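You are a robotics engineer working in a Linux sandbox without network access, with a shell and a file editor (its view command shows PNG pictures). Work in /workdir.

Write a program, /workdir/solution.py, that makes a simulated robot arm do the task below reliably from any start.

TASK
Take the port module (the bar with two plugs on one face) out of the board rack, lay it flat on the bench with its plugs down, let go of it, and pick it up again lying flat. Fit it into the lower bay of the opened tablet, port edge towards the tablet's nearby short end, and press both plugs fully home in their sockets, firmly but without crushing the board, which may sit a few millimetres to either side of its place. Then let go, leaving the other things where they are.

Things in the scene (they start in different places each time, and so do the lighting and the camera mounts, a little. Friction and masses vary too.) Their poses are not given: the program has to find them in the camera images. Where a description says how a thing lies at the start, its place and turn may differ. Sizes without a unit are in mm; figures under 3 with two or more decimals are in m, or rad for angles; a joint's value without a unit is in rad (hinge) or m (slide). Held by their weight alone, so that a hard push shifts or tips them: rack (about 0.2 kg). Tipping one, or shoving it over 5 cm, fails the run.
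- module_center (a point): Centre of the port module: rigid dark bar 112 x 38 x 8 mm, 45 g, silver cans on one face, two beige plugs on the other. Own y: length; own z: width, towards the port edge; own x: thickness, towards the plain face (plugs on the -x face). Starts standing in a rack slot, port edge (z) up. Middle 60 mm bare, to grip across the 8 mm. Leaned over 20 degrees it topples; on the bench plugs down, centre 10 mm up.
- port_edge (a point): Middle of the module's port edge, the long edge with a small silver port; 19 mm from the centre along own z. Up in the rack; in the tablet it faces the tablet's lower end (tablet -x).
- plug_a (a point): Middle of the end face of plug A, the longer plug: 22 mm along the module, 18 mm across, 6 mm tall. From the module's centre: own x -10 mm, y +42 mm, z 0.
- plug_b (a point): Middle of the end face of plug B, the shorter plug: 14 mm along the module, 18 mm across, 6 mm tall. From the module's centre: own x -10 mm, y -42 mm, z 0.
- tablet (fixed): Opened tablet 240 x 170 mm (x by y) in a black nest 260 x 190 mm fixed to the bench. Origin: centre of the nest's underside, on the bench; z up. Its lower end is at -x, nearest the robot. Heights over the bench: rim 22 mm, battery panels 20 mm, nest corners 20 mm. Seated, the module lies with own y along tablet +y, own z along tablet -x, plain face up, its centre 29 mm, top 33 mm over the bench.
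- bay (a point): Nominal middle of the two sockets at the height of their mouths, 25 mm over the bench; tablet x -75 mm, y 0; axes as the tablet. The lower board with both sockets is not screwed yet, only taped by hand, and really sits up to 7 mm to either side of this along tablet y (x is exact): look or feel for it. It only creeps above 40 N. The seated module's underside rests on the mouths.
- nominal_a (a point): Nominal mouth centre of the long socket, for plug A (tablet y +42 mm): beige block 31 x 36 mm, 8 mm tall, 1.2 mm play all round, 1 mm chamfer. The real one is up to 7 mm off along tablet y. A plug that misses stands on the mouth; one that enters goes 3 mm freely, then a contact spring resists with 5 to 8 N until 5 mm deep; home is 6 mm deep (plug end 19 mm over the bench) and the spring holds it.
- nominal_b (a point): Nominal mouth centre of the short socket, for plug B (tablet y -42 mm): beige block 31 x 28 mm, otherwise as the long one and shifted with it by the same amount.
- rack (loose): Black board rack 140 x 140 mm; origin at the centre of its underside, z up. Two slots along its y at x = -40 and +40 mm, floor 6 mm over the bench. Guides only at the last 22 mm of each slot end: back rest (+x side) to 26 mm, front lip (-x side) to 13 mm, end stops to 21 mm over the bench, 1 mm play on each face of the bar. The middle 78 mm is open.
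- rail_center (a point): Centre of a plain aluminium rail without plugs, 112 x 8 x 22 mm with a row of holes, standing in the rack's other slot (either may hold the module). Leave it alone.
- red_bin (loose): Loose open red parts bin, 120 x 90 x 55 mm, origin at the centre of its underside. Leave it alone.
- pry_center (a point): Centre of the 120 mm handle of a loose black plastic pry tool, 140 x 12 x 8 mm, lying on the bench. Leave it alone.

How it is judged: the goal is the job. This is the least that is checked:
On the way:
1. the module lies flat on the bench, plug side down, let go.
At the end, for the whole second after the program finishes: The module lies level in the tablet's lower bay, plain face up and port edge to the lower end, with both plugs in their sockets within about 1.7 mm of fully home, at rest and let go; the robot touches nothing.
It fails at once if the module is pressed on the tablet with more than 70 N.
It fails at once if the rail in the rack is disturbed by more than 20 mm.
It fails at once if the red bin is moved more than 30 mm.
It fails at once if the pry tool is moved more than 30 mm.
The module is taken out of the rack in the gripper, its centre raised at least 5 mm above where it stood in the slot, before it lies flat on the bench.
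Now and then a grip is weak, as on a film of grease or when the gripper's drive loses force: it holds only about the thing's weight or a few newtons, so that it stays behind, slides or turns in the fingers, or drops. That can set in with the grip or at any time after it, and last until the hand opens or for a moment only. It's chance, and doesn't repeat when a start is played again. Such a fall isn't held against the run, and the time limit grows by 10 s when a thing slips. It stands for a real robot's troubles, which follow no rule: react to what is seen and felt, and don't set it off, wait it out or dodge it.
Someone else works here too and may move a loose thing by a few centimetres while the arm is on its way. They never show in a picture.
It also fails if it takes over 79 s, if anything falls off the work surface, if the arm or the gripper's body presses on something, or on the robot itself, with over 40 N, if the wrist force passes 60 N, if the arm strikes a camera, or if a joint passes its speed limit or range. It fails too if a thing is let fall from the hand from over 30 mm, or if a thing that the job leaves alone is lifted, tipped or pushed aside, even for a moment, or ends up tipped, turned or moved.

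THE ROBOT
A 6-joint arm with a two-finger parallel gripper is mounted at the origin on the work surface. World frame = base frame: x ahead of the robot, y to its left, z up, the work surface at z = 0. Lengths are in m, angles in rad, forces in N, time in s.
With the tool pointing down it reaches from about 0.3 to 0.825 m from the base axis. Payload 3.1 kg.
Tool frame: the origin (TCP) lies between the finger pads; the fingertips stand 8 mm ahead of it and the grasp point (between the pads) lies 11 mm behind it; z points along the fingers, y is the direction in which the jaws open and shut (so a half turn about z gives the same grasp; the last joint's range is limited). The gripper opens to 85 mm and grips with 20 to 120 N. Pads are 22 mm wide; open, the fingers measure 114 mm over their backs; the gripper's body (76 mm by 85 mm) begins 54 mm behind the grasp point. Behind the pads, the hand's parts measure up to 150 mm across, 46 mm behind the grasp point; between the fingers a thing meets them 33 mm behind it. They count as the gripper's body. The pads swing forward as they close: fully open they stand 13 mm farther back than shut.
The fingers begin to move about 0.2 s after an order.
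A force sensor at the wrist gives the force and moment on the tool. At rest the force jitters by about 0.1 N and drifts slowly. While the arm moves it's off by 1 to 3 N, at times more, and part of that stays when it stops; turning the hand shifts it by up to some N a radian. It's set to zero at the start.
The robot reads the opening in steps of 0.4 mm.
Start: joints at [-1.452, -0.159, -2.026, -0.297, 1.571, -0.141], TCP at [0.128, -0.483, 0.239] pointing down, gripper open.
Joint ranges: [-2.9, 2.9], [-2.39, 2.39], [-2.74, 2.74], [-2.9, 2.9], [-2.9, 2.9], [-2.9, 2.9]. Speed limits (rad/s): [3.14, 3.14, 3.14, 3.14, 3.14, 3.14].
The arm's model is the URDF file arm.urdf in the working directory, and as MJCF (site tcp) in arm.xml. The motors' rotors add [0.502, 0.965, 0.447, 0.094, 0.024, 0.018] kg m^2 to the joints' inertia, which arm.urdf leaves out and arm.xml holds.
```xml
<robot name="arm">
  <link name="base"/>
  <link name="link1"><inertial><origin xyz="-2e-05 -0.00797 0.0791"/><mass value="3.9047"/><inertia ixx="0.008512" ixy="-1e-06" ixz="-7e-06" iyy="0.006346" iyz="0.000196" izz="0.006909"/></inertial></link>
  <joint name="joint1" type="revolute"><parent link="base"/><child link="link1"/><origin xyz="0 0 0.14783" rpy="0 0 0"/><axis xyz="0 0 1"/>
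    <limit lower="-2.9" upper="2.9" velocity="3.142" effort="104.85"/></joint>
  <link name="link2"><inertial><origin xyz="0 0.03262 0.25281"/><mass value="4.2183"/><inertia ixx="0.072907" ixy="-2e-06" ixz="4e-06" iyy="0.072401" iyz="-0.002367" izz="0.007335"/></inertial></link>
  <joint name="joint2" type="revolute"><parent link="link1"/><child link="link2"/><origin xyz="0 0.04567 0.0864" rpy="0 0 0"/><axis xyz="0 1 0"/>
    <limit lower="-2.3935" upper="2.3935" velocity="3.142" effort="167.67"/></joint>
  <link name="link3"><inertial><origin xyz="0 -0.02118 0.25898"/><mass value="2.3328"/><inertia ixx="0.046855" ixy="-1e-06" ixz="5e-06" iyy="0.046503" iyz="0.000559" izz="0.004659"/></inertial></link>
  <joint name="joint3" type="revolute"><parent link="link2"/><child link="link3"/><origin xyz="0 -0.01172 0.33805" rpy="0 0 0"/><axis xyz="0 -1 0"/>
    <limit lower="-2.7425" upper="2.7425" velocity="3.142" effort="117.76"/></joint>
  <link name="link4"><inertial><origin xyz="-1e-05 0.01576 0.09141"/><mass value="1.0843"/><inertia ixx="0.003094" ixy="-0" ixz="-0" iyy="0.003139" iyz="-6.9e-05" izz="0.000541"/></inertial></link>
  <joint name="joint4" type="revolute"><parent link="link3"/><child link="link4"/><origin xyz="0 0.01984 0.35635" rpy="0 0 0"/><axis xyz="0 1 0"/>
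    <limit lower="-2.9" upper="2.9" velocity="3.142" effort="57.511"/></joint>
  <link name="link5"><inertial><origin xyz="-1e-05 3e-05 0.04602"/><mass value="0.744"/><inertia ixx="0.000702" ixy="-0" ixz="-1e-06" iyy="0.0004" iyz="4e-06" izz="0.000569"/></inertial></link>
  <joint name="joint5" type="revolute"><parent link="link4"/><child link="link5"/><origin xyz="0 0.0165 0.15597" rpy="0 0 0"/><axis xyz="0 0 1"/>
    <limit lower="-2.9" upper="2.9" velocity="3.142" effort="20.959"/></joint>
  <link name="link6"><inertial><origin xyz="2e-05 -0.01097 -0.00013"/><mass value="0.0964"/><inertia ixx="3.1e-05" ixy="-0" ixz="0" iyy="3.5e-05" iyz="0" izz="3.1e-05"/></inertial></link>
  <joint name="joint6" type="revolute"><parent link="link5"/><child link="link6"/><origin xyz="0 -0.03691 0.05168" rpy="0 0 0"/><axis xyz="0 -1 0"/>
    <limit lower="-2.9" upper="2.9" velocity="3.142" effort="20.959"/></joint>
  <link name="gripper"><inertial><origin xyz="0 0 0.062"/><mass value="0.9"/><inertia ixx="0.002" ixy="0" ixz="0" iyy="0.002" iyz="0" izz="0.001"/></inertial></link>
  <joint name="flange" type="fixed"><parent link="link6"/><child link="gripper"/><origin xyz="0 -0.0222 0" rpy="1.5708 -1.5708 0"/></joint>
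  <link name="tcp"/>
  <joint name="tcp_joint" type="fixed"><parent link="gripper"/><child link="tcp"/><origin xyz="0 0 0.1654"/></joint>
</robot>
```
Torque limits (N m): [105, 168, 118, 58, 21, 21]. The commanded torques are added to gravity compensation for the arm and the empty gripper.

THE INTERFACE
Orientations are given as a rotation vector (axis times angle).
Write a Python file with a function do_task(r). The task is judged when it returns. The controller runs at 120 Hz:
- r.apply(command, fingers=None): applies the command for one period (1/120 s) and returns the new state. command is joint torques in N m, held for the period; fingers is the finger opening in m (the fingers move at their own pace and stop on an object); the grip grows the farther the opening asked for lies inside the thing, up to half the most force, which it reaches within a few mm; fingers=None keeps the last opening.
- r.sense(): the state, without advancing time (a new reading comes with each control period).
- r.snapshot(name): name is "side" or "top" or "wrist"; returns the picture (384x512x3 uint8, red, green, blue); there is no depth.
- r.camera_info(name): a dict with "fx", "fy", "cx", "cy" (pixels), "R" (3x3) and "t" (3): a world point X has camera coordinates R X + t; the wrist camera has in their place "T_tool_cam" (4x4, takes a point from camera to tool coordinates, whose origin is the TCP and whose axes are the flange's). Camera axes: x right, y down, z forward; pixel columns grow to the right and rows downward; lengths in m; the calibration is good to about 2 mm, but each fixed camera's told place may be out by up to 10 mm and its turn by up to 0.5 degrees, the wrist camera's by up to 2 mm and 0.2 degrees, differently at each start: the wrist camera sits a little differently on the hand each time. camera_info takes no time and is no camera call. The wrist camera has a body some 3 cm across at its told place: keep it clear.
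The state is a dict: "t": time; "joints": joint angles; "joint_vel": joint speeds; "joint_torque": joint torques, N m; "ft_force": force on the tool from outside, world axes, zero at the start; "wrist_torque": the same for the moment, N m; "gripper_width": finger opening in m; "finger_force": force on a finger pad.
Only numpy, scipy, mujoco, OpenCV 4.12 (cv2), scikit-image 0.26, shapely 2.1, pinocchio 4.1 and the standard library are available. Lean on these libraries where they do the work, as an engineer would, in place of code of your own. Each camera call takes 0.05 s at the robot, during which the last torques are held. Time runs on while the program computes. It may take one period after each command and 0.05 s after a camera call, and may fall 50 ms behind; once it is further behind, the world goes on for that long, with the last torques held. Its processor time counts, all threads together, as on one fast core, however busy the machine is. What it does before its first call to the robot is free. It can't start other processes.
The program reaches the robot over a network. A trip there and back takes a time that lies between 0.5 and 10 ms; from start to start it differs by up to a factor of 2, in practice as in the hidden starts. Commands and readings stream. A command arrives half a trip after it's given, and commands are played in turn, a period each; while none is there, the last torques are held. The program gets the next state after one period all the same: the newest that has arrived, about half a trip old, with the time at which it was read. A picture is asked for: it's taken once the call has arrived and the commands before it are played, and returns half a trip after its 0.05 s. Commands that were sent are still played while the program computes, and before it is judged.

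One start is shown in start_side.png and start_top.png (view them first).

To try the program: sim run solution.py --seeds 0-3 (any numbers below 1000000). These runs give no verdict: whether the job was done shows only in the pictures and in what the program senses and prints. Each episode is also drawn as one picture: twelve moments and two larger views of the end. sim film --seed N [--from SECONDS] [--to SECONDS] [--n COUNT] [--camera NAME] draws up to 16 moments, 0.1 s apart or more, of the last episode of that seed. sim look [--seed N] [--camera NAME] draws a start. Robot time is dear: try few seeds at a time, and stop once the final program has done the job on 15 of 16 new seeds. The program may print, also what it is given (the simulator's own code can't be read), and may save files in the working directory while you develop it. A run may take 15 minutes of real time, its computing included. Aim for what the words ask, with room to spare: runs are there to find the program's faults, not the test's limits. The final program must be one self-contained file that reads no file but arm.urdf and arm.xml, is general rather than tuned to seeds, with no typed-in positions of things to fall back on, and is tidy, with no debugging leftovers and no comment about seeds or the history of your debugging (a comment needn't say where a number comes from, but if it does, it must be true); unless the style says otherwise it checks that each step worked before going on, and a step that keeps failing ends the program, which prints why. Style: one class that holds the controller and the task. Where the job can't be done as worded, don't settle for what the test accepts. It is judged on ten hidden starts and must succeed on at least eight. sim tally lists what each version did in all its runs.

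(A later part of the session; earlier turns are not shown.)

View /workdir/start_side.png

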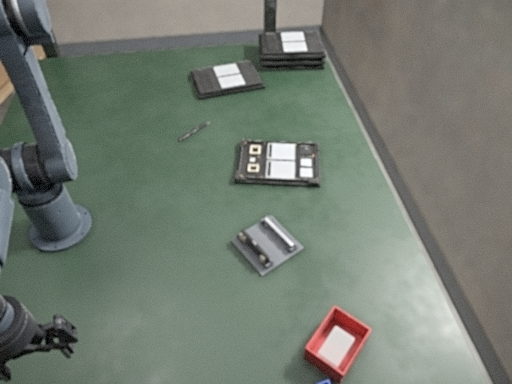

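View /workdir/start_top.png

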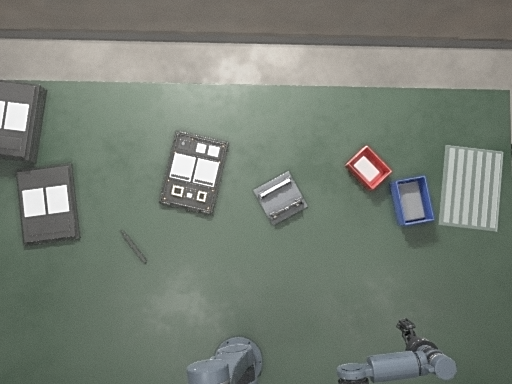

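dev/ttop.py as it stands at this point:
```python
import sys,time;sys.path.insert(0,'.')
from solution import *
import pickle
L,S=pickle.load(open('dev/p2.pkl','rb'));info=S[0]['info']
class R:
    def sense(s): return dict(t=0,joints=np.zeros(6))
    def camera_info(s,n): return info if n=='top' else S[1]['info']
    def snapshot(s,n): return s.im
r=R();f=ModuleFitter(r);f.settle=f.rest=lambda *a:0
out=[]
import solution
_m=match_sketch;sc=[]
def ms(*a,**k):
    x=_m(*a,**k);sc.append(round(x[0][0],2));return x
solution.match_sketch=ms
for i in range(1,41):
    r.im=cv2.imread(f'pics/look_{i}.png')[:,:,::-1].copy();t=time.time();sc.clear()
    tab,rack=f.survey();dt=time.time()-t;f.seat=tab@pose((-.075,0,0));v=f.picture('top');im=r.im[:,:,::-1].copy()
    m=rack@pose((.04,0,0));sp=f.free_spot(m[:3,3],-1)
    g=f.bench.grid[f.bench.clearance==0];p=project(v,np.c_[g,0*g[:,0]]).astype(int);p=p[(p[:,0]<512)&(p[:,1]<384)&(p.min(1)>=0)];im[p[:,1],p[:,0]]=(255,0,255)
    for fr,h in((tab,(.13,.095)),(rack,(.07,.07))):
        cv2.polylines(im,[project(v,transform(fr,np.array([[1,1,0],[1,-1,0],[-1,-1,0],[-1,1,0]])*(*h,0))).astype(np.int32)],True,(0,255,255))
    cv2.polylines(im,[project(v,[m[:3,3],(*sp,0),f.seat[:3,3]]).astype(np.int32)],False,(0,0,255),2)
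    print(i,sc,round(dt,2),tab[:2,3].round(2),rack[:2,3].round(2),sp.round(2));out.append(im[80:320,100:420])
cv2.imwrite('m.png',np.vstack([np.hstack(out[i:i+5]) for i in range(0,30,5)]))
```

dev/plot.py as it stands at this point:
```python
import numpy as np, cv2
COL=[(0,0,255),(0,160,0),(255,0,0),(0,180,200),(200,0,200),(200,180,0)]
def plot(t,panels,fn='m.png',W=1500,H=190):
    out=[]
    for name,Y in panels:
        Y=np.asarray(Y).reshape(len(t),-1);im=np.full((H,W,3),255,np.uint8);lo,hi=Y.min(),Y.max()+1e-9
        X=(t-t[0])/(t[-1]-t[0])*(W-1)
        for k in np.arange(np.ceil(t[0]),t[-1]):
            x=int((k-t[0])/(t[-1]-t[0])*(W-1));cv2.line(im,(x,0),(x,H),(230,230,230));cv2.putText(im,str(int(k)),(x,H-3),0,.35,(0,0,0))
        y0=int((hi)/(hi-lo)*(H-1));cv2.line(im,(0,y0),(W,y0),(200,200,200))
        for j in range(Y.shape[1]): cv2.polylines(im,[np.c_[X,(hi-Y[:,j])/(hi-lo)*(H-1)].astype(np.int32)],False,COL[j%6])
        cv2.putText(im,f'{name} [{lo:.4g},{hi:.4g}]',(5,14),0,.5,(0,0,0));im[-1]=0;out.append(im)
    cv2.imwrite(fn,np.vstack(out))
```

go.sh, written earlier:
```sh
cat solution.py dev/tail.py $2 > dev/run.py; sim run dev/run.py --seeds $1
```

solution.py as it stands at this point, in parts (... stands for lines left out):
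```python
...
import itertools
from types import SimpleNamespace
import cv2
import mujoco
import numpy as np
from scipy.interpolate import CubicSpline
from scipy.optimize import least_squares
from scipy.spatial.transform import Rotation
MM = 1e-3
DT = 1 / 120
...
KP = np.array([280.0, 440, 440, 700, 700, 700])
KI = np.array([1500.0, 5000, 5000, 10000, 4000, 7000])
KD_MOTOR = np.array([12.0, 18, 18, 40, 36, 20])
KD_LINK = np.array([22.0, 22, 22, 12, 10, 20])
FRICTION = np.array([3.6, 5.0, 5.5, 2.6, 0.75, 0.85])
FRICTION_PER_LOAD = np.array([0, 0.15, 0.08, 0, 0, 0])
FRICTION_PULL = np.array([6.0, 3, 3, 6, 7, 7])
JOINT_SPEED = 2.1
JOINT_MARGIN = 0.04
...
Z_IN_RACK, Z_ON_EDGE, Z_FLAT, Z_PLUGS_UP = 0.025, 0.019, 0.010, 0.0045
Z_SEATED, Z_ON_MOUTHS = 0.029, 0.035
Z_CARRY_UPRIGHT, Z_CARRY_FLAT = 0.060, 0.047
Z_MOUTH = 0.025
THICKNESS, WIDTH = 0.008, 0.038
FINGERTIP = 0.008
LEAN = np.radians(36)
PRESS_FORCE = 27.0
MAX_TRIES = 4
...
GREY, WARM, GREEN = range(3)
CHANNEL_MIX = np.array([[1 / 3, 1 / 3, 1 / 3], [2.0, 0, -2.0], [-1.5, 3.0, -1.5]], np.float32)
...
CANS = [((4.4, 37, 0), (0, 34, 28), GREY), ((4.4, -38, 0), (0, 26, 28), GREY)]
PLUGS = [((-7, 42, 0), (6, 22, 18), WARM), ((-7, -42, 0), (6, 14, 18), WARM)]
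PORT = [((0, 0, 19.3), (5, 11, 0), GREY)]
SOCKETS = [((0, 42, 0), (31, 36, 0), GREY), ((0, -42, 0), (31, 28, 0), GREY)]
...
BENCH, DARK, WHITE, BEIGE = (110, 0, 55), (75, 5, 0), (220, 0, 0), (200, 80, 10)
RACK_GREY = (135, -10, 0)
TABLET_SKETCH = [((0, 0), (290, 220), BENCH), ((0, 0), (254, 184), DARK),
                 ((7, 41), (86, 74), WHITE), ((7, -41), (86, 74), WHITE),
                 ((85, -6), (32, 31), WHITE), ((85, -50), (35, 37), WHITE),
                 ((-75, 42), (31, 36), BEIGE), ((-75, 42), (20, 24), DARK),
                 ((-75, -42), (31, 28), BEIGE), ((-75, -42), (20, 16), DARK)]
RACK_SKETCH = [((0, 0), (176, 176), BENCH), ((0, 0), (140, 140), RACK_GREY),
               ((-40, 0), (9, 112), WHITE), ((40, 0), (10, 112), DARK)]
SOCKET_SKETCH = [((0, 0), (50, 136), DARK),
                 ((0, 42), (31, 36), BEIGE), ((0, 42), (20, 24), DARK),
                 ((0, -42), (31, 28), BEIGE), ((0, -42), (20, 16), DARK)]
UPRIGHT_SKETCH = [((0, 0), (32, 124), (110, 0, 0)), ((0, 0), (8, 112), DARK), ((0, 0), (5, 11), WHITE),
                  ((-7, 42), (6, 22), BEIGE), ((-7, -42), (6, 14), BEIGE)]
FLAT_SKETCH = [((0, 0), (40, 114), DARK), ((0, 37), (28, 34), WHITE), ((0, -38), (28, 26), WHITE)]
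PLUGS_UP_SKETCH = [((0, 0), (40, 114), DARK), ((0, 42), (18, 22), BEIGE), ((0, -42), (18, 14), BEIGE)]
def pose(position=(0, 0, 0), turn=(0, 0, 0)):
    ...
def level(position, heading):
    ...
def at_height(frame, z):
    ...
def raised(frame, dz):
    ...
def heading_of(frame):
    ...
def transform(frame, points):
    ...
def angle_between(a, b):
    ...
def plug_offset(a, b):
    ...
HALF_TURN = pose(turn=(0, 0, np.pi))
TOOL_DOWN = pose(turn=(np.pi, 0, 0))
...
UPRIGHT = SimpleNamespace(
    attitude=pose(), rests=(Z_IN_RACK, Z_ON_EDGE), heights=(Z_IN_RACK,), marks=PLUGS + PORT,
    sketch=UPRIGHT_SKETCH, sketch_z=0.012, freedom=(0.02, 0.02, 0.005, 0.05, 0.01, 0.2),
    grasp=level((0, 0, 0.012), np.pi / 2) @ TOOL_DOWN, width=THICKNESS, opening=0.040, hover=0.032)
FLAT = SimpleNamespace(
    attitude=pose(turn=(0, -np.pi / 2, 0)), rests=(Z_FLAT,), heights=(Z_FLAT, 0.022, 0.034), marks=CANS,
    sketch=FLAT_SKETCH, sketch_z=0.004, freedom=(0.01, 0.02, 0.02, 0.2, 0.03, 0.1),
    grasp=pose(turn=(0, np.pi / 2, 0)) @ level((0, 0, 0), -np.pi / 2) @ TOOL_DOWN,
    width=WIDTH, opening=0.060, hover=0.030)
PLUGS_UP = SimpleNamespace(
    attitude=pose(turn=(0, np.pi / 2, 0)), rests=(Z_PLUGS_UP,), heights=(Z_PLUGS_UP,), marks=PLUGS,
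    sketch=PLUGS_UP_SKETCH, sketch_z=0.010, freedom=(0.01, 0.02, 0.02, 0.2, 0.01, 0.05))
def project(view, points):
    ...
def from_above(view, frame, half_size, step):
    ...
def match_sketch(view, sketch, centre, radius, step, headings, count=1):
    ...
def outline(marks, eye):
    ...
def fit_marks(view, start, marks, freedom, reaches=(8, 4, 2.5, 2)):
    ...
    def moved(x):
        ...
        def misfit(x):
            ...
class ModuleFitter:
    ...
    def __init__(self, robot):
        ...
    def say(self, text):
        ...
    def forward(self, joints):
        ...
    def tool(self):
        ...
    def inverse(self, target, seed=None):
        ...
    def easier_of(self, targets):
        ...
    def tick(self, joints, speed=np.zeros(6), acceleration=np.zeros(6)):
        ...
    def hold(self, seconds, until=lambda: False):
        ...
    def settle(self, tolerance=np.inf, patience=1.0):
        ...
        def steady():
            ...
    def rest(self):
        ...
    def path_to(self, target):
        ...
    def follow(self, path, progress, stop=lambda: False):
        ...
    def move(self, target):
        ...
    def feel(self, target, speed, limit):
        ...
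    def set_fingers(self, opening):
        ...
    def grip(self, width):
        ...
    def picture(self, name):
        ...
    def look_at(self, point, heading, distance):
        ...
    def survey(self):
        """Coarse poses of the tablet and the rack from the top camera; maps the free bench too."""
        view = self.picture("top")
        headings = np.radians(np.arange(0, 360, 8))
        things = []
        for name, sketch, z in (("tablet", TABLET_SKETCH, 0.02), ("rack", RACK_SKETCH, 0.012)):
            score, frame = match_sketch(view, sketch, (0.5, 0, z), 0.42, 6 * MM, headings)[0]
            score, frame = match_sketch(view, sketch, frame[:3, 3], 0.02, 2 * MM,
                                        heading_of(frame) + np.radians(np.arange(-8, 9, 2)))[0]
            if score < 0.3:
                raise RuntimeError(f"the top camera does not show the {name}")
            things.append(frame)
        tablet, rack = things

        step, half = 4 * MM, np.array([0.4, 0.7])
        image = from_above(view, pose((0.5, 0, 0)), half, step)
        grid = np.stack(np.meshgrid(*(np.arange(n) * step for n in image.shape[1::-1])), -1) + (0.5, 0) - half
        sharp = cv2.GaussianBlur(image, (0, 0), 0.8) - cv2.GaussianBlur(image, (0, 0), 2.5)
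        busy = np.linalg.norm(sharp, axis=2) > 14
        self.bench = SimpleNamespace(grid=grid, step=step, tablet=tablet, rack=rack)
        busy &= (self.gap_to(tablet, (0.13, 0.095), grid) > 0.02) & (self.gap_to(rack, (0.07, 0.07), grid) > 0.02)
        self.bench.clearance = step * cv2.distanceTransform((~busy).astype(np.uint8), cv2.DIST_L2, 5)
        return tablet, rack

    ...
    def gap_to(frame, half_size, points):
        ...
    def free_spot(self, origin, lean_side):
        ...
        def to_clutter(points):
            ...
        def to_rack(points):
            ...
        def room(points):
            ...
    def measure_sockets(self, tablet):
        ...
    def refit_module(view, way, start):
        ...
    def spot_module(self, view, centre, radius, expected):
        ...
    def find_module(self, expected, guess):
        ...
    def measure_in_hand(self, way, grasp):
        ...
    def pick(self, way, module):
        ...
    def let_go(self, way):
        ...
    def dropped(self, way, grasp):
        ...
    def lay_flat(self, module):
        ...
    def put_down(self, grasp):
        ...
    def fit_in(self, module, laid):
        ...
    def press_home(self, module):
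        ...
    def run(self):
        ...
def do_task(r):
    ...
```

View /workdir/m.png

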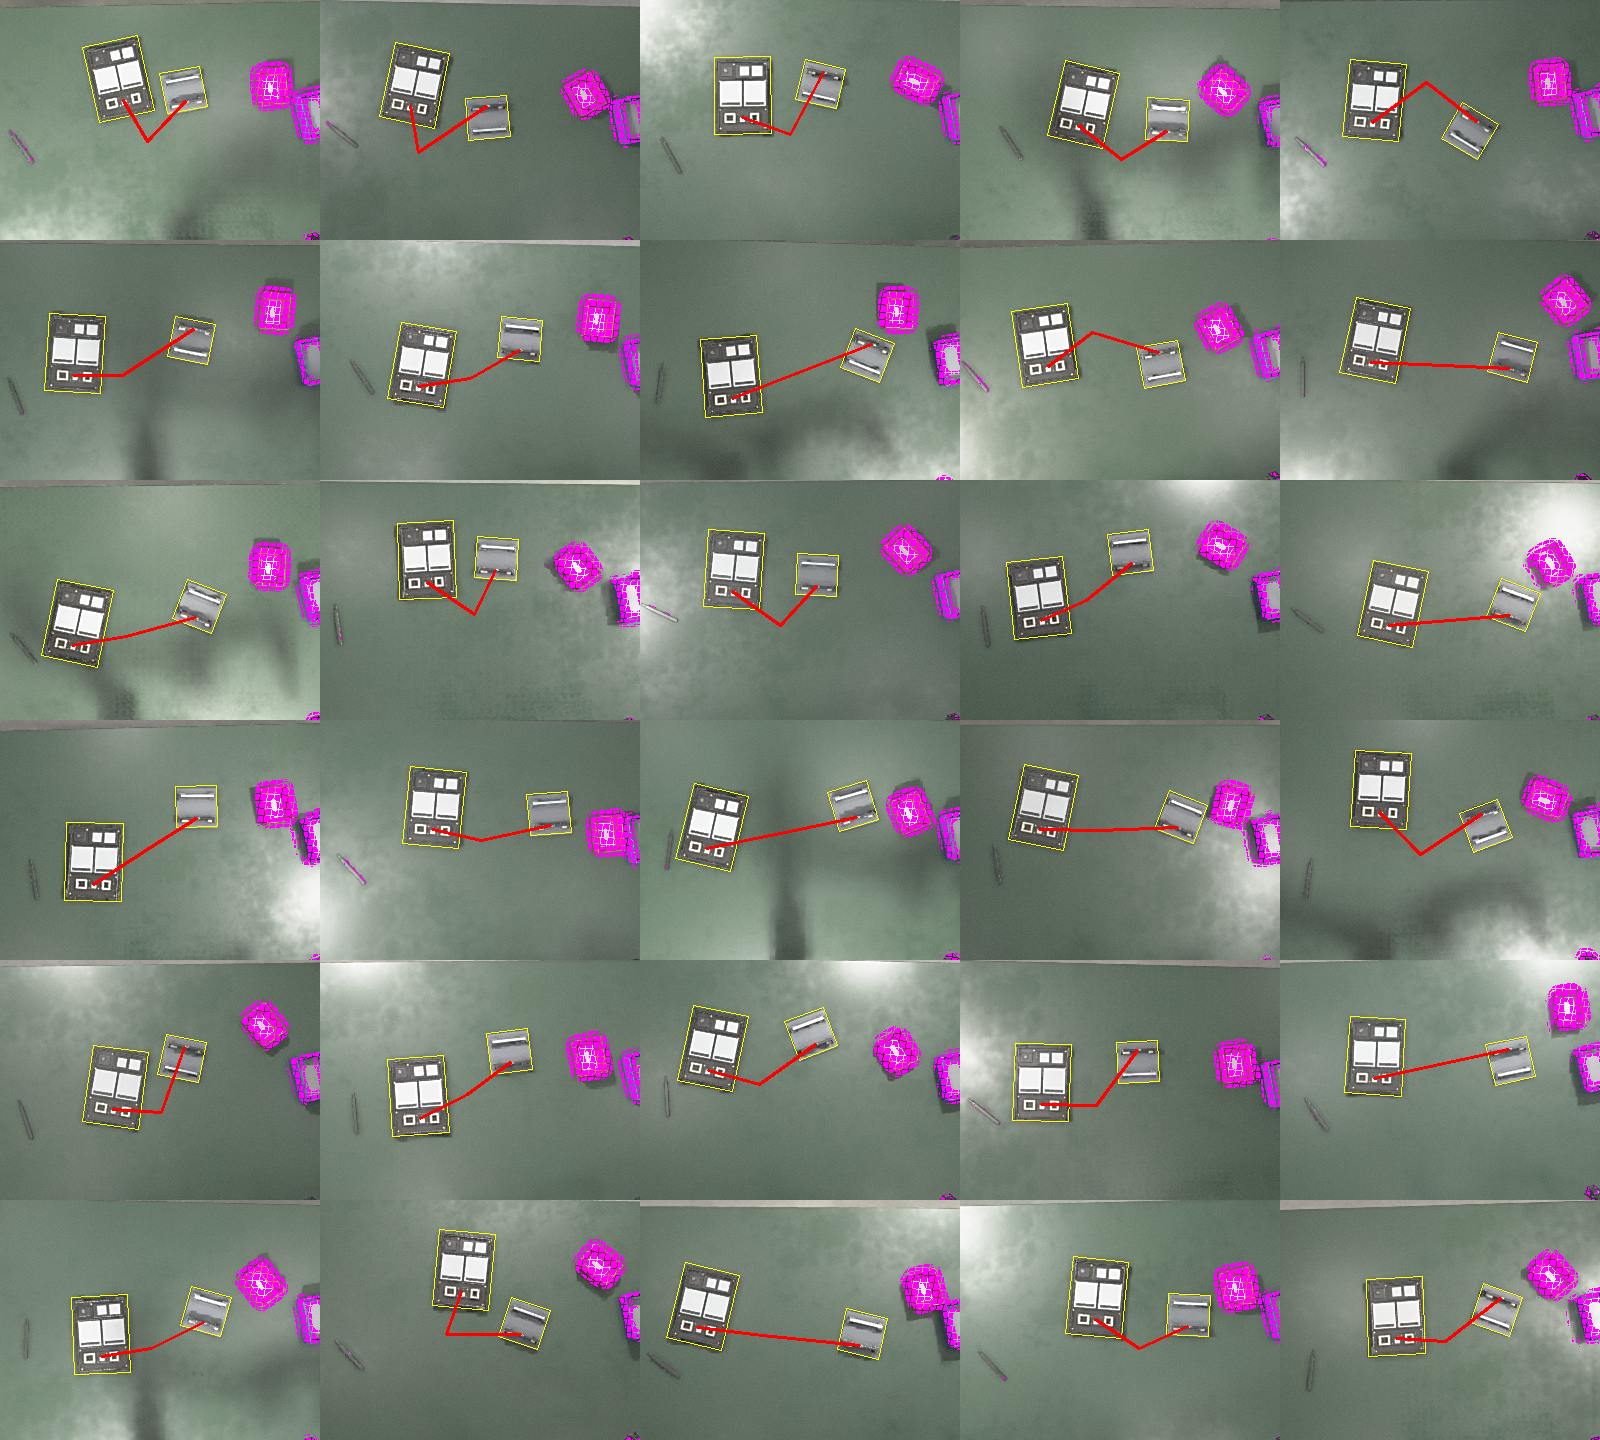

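```bash
cd /workdir; sed -i 's/axis=2) > 14/axis=2) > 8/' solution.py; python dev/ttop.py >/dev/null; cp m.png m2.png
cat > dev/show.py <<'E'
import sys,glob,os,pickle;sys.path[:0]=['.','dev']
from solution import *
from plot import plot
fn=sorted(glob.glob(f'dev/runs/*{sys.argv[1] if len(sys.argv)>1 else ""}*.pkl'),key=os.path.getmtime)[-1];D=pickle.load(open(fn,'rb'))
out=[]
for i,v in enumerate(D['views']):
    if v['name']!='wrist':continue
    im=v['im'][:,:,::-1].copy();V=SimpleNamespace(**v);F=[f for f in D['fits'] if f[0]==i]
    if F:
        _,st,marks,fr,f,s=max(F,key=lambda f:f[5]);p=project(V,transform(f,outline(marks,transform(np.linalg.inv(f),V.eye))[0]))
        for u in p: cv2.circle(im,tuple((u*16).astype(int).tolist()),8,(0,0,255),-1,cv2.LINE_AA,4)
        cv2.putText(im,f"{v['t']:.1f} s={s:.2f} {(f[:3,3]*1e3).round(1)}",(3,15),0,.5,(0,255,255))
        h=np.linalg.inv(V.tool)@f
        print(i,round(v['t'],1),[round(float(x[5]),2) for x in F],(f[:3,3]*1e3).round(2),'hd',np.degrees(heading_of(f)).round(2),'pitch',np.degrees(f[2,1]).round(1),'tool',(h[:3,3]*1e3).round(2))
    out.append(im)
out=out[int(sys.argv[2]) if len(sys.argv)>2 else 0:][:12]
while len(out)%3: out.append(out[0]*0)
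cv2.imwrite('m.png',np.vstack([np.hstack(out[i:i+3]) for i in range(0,len(out),3)]))
L=D['log'];m=ModuleFitter.__new__(ModuleFitter);m.model=mujoco.MjModel.from_xml_path('arm.xml');m.data=mujoco.MjData(m.model)
pr=np.array([m.forward(q)[:3,3] for q in L[:,1:7]]);pm=np.array([m.forward(q)[:3,3] for q in L[:,7:13]])
plot(L[:,0],[('e',L[:,1:7]-L[:,7:13]),('ep',pr-pm),('z',np.minimum(pm[:,2],.1)),('F',L[:,13:16]),('w',np.c_[L[:,16]*1e3,L[:,17]])],'p.png')
E
bash dev/go.sh 0; python dev/show.py
```

View /workdir/m.png

View /workdir/m2.png

```text
seed 0: ran (30.75 s, 1.02 s of it while the program computed)
  peaks (forces smoothed over 0.04 s; joint_speed as a share of its limit): {'wrist_N': 30.23, 'joint_speed': 0.67}
  printed:
      4.4 s  sockets at [0.4323 0.1949], edge support 1.00
     14.4 s  laid the module down
     24.3 s  plugs pushed in, -1.6 mm short of home
     28.2 s  pressed, -0.3 mm short of home
     29.2 s  the module is seated
    tag 78547_18097 supports [1.0, 0.93, 0.62, 0.97, 0.55, 0.94, 0.8, 0.47, 0.88, 0.89, 0.99, 0.88, 0.84, 0.19, 0.91, 0.84, 0.17]
seed 0 drawn, picture: /workdir/pics/film_4_0.png
1 run
1 4.4 [1.0] [432.25 194.93  26.68] hd -12.07 pitch 0.0 tool [33.58 -6.2  52.96]
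2 5.8 [0.93, 0.62] [ 702.68 -120.13   25.11] hd 4.89 pitch 0.0 tool [31.86 -5.85 76.83]
3 7.8 [0.97] [ 703.01 -120.14   24.71] hd 4.81 pitch 0.0 tool [ 1.66 -0.14 45.49]
4 10.2 [0.55] [ 705.38 -119.59   61.81] hd 4.8 pitch -0.1 tool [ 1.19  1.4  12.31]
5 15.3 [0.94, 0.8, 0.47] [711.67  29.64   8.  ] hd -86.87 pitch 0.6 tool [33.15  8.63 79.38]
6 18.4 [0.88] [711.56  29.54   8.71] hd -86.98 pitch 0.4 tool [-0.91 -0.67 32.26]
7 20.7 [0.89] [711.69  27.66  45.86] hd -86.57 pitch 0.2 tool [-0.56  1.78  2.55]
8 22.3 [0.99] [433.64 195.87  45.68] hd -11.42 pitch 0.4 tool [-0.41  1.78  2.43]
9 25.8 [0.88, 0.84, 0.19] [433.2  193.63  27.19] hd -12.04 pitch 0.6 tool [35.81  1.68 77.27]
10 29.2 [0.91, 0.84, 0.17] [433.17 193.72  27.14] hd -12.11 pitch 0.6 tool [35.66  0.19 76.09]
```

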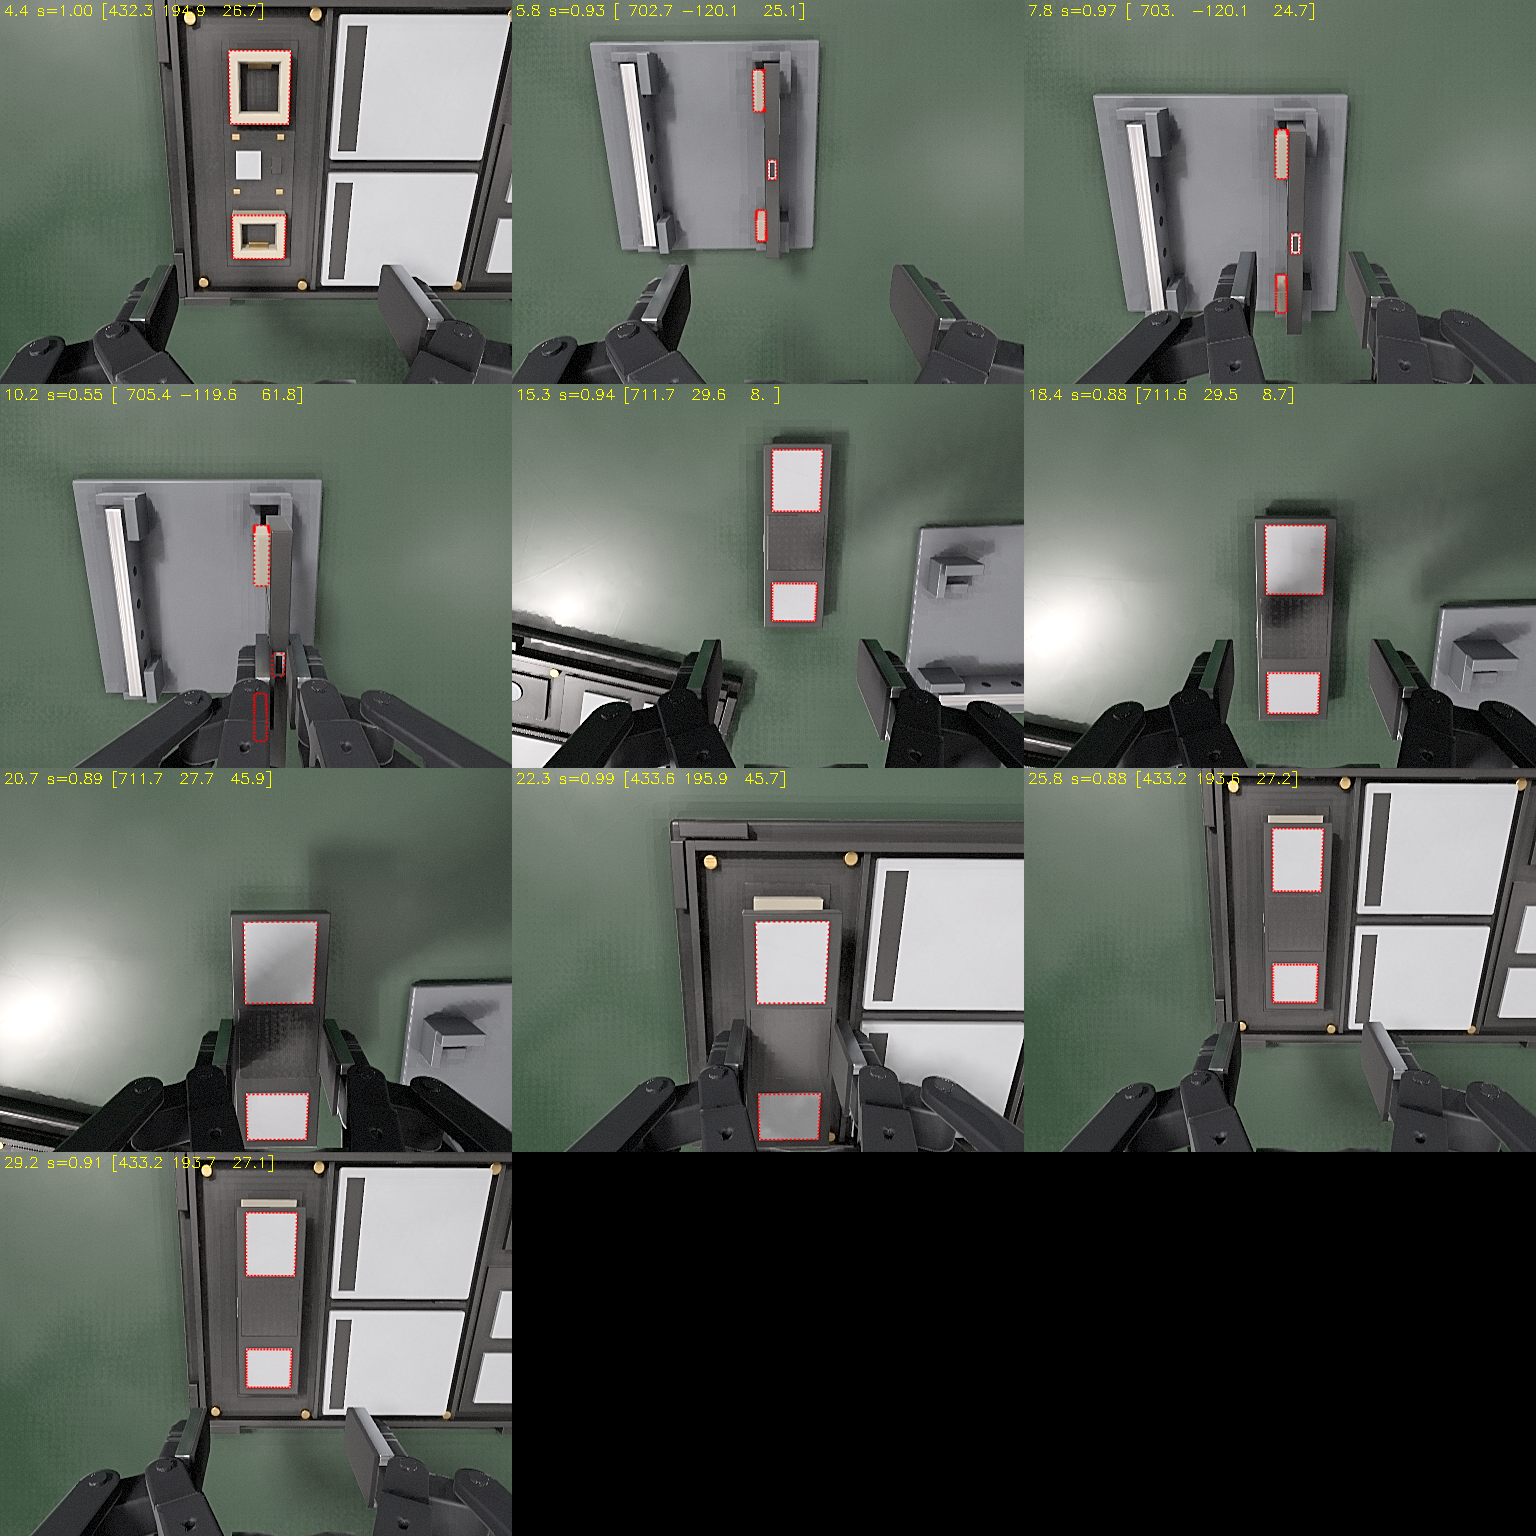

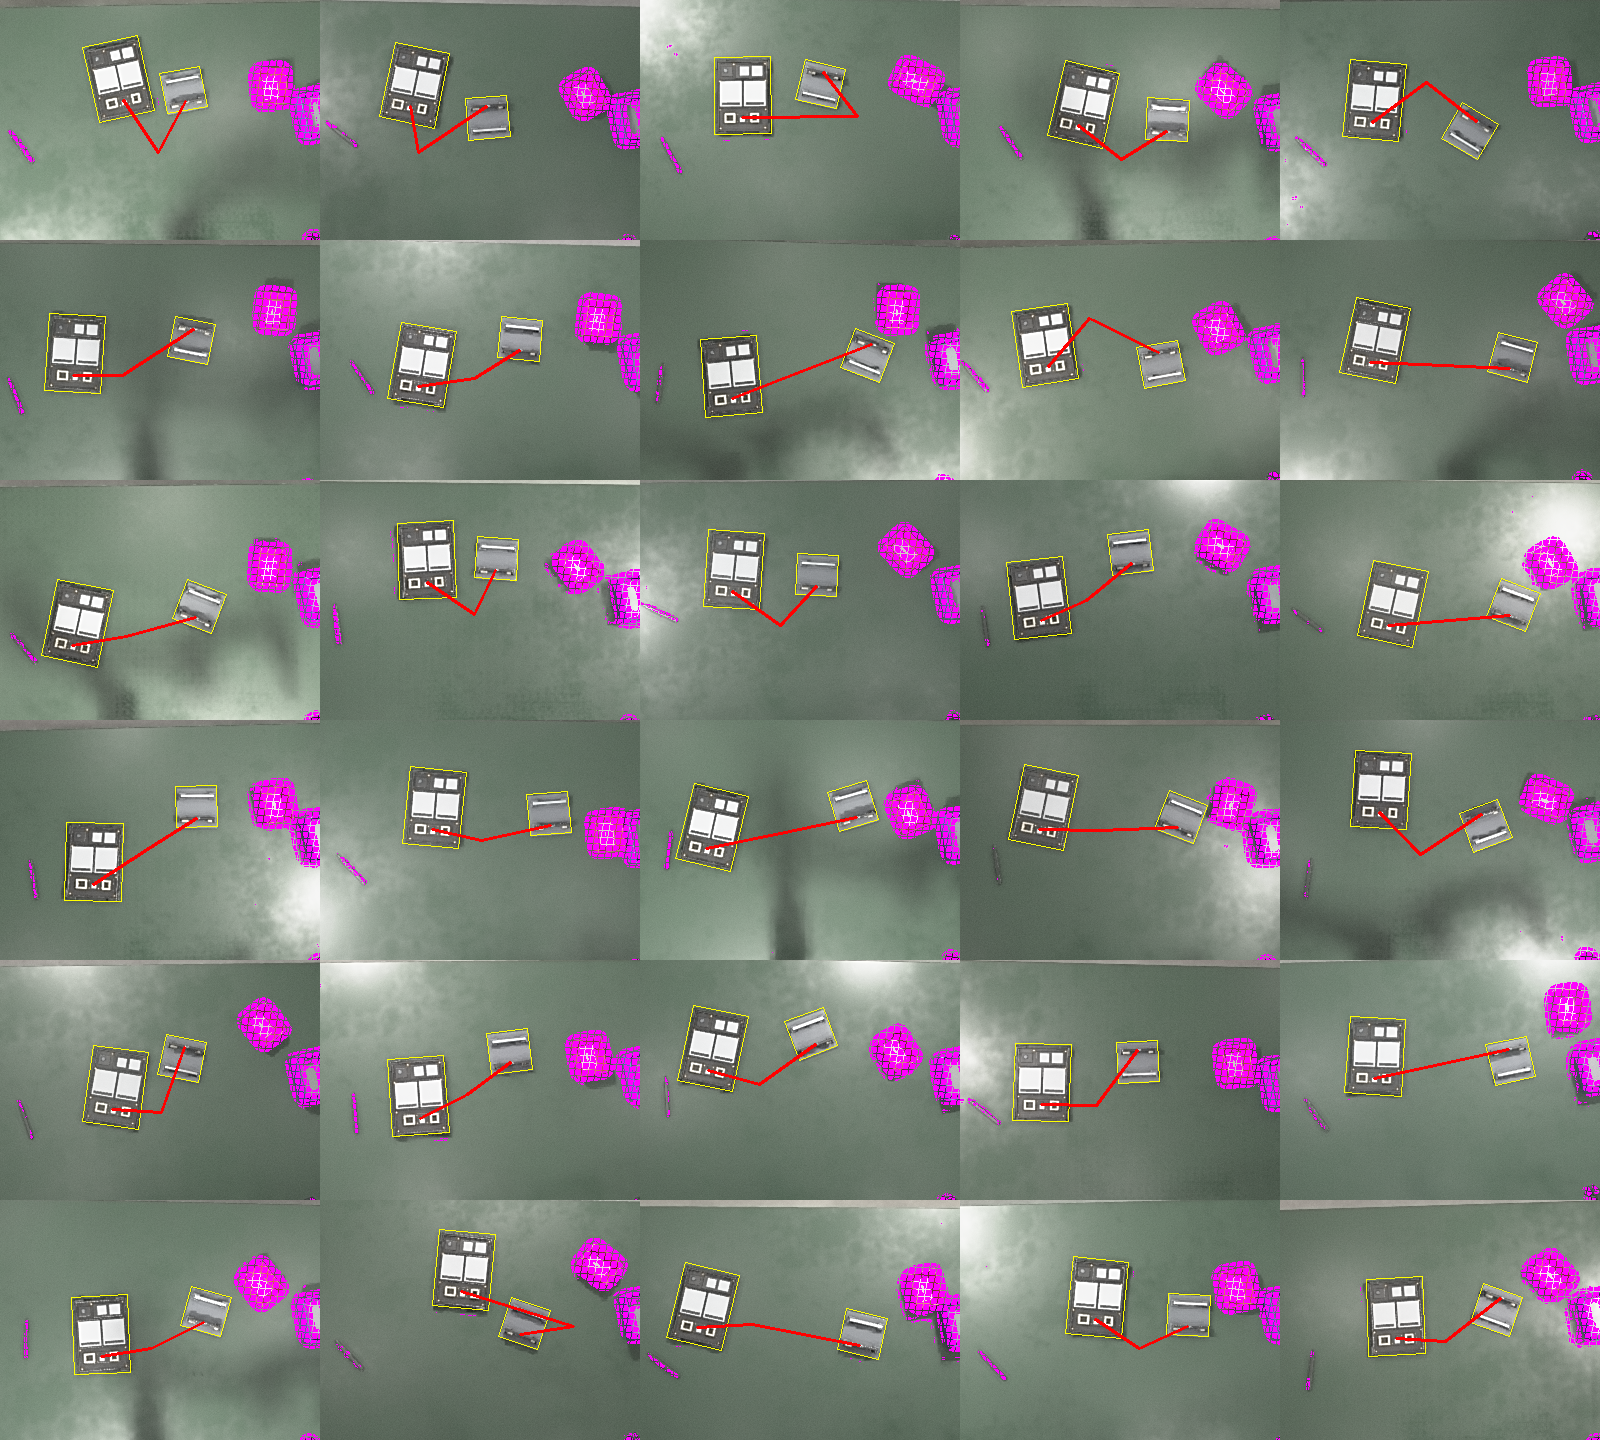

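```bash
cd /workdir; bash dev/go.sh 1-4; python dev/show.py
```

View /workdir/p.png

```text
seed 1: ran (31.17 s, 1.07 s of it while the program computed)
  peaks (forces smoothed over 0.04 s; joint_speed as a share of its limit): {'wrist_N': 32.49, 'joint_speed': 0.68}
  printed:
      5.7 s  sockets at [0.6126 0.0696], edge support 1.00
     10.4 s  the module has shifted in the fingers
     16.8 s  laid the module down
     24.4 s  plugs pushed in, -1.3 mm short of home
     28.7 s  pressed, -0.2 mm short of home
     29.6 s  the module is seated
    tag 78547_18150 supports [1.0, 1.0, 0.82, 0.14, 0.72, 0.55, 0.37, 0.97, 0.69, 0.47, 1.0, 0.97, 1.0, 0.99, 0.69, 0.47, 0.89, 0.59, 0.14]
seed 2: ran (25.79 s, 1.09 s of it while the program computed)
  peaks (forces smoothed over 0.04 s; joint_speed as a share of its limit): {'wrist_N': 31.12, 'joint_speed': 0.7}
  printed:
      3.3 s  sockets at [0.5847 0.1784], edge support 1.00
     12.1 s  laid the module down
     19.4 s  plugs pushed in, -1.4 mm short of home
     23.5 s  pressed, -0.2 mm short of home
     24.3 s  the module is seated
    tag 78547_18147 supports [1.0, 0.87, 0.89, 0.52, 0.9, 0.72, 0.53, 0.88, 0.94, 0.88, 0.88, 0.6, 0.18, 0.88, 0.84, 0.53]
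seed 3: ran (33.82 s, 1.82 s of it while the program computed)
  peaks (forces smoothed over 0.04 s; joint_speed as a share of its limit): {'wrist_N': 32.95, 'joint_speed': 0.66}
  printed:
      3.3 s  sockets at [0.5281 0.1667], edge support 1.00
     12.3 s  laid the module down
     20.5 s  plugs pushed in, -3.9 mm short of home
     27.5 s  plugs pushed in, -1.3 mm short of home
     31.4 s  pressed, -0.2 mm short of home
     32.3 s  the module is seated
    tag 78547_18160 supports [1.0, 0.72, 0.0, 0.11, 0.0, 0.0, 0.0, 0.08, 0.0, 0.0, 0.12, 0.0, 0.0, 0.77, 0.46, 0.99, 0.72, 0.37, 0.88, 0.88, 0.97, 0.98, 0.73, 0.21, 0.91, 0.92, 0.92, 0.93, 0.84, 0.17, 0.94, 0.83, 0.19]
seed 4: ran (28.25 s, 1.12 s of it while the program computed)
  peaks (forces smoothed over 0.04 s; joint_speed as a share of its limit): {'wrist_N': 35.06, 'joint_speed': 0.66}
  printed:
      3.1 s  sockets at [0.5296 0.1027], edge support 1.00
      7.4 s  the module has shifted in the fingers
     14.4 s  laid the module down
     21.9 s  plugs pushed in, -1.3 mm short of home
     25.9 s  pressed, -0.2 mm short of home
     26.7 s  the module is seated
    tag 78547_18147 supports [1.0, 0.83, 0.67, 0.32, 1.0, 0.75, 0.09, 1.0, 1.0, 0.88, 1.0, 0.82, 0.47, 1.0, 0.83, 0.53]
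seed 1 drawn, picture: /workdir/pics/film_8_1.png
seed 2 drawn, picture: /workdir/pics/film_8_2.png
seed 3 drawn, picture: /workdir/pics/film_8_3.png
seed 4 drawn, picture: /workdir/pics/film_8_4.png
4 run
1 3.3 [1.0] [528.13 166.71  26.75] hd 2.15 pitch 0.0 tool [47.23 -0.9  53.37]
2 4.5 [0.72, 0.0, 0.11, 0.0, 0.0, 0.0, 0.08, 0.0, 0.0, 0.12, 0.0, 0.0] [ 685.71 -110.13   24.78] hd -11.43 pitch -0.1 tool [42.98 -3.37 76.82]
3 5.9 [0.77] [ 686.16 -110.04   25.05] hd -11.3 pitch -0.1 tool [ 0.71 -0.39 45.16]
4 8.2 [0.46] [ 688.24 -110.29   61.13] hd -11.3 pitch 0.0 tool [ 0.85  0.96 12.73]
5 13.2 [0.99, 0.72, 0.37] [580.8  329.23   8.09] hd -59.78 pitch 0.5 tool [33.    9.1  79.22]
6 15.0 [0.88] [580.81 329.18   8.81] hd -59.79 pitch 0.4 tool [-0.78  0.16 32.01]
7 17.2 [0.88] [581.87 327.77  46.18] hd -59.61 pitch 0.2 tool [-0.22  1.22  1.86]
8 18.6 [0.97] [529.61 167.32  46.02] hd 2.93 pitch 0.1 tool [-0.27  1.24  1.83]
9 21.9 [0.98, 0.73, 0.21] [528.01 167.25  33.14] hd 2.02 pitch 0.6 tool [36.3   1.16 71.38]
10 22.8 [0.91] [528.06 167.26  33.88] hd 2.03 pitch 0.4 tool [-0.92 -0.82 30.69]
11 24.9 [0.92] [529.07 167.14  48.  ] hd 2.28 pitch 0.3 tool [-0.37  1.24  0.77]
12 25.4 [0.92] [531.3  165.98  48.41] hd 2.28 pitch -0.0 tool [-0.36  1.23  0.75]
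13 28.9 [0.93, 0.84, 0.17] [529.45 165.83  27.12] hd 2.16 pitch 0.5 tool [34.41  2.96 77.07]
14 32.3 [0.94, 0.83, 0.19] [529.41 165.86  27.29] hd 2.14 pitch 0.5 tool [34.98  1.47 75.  ]
```

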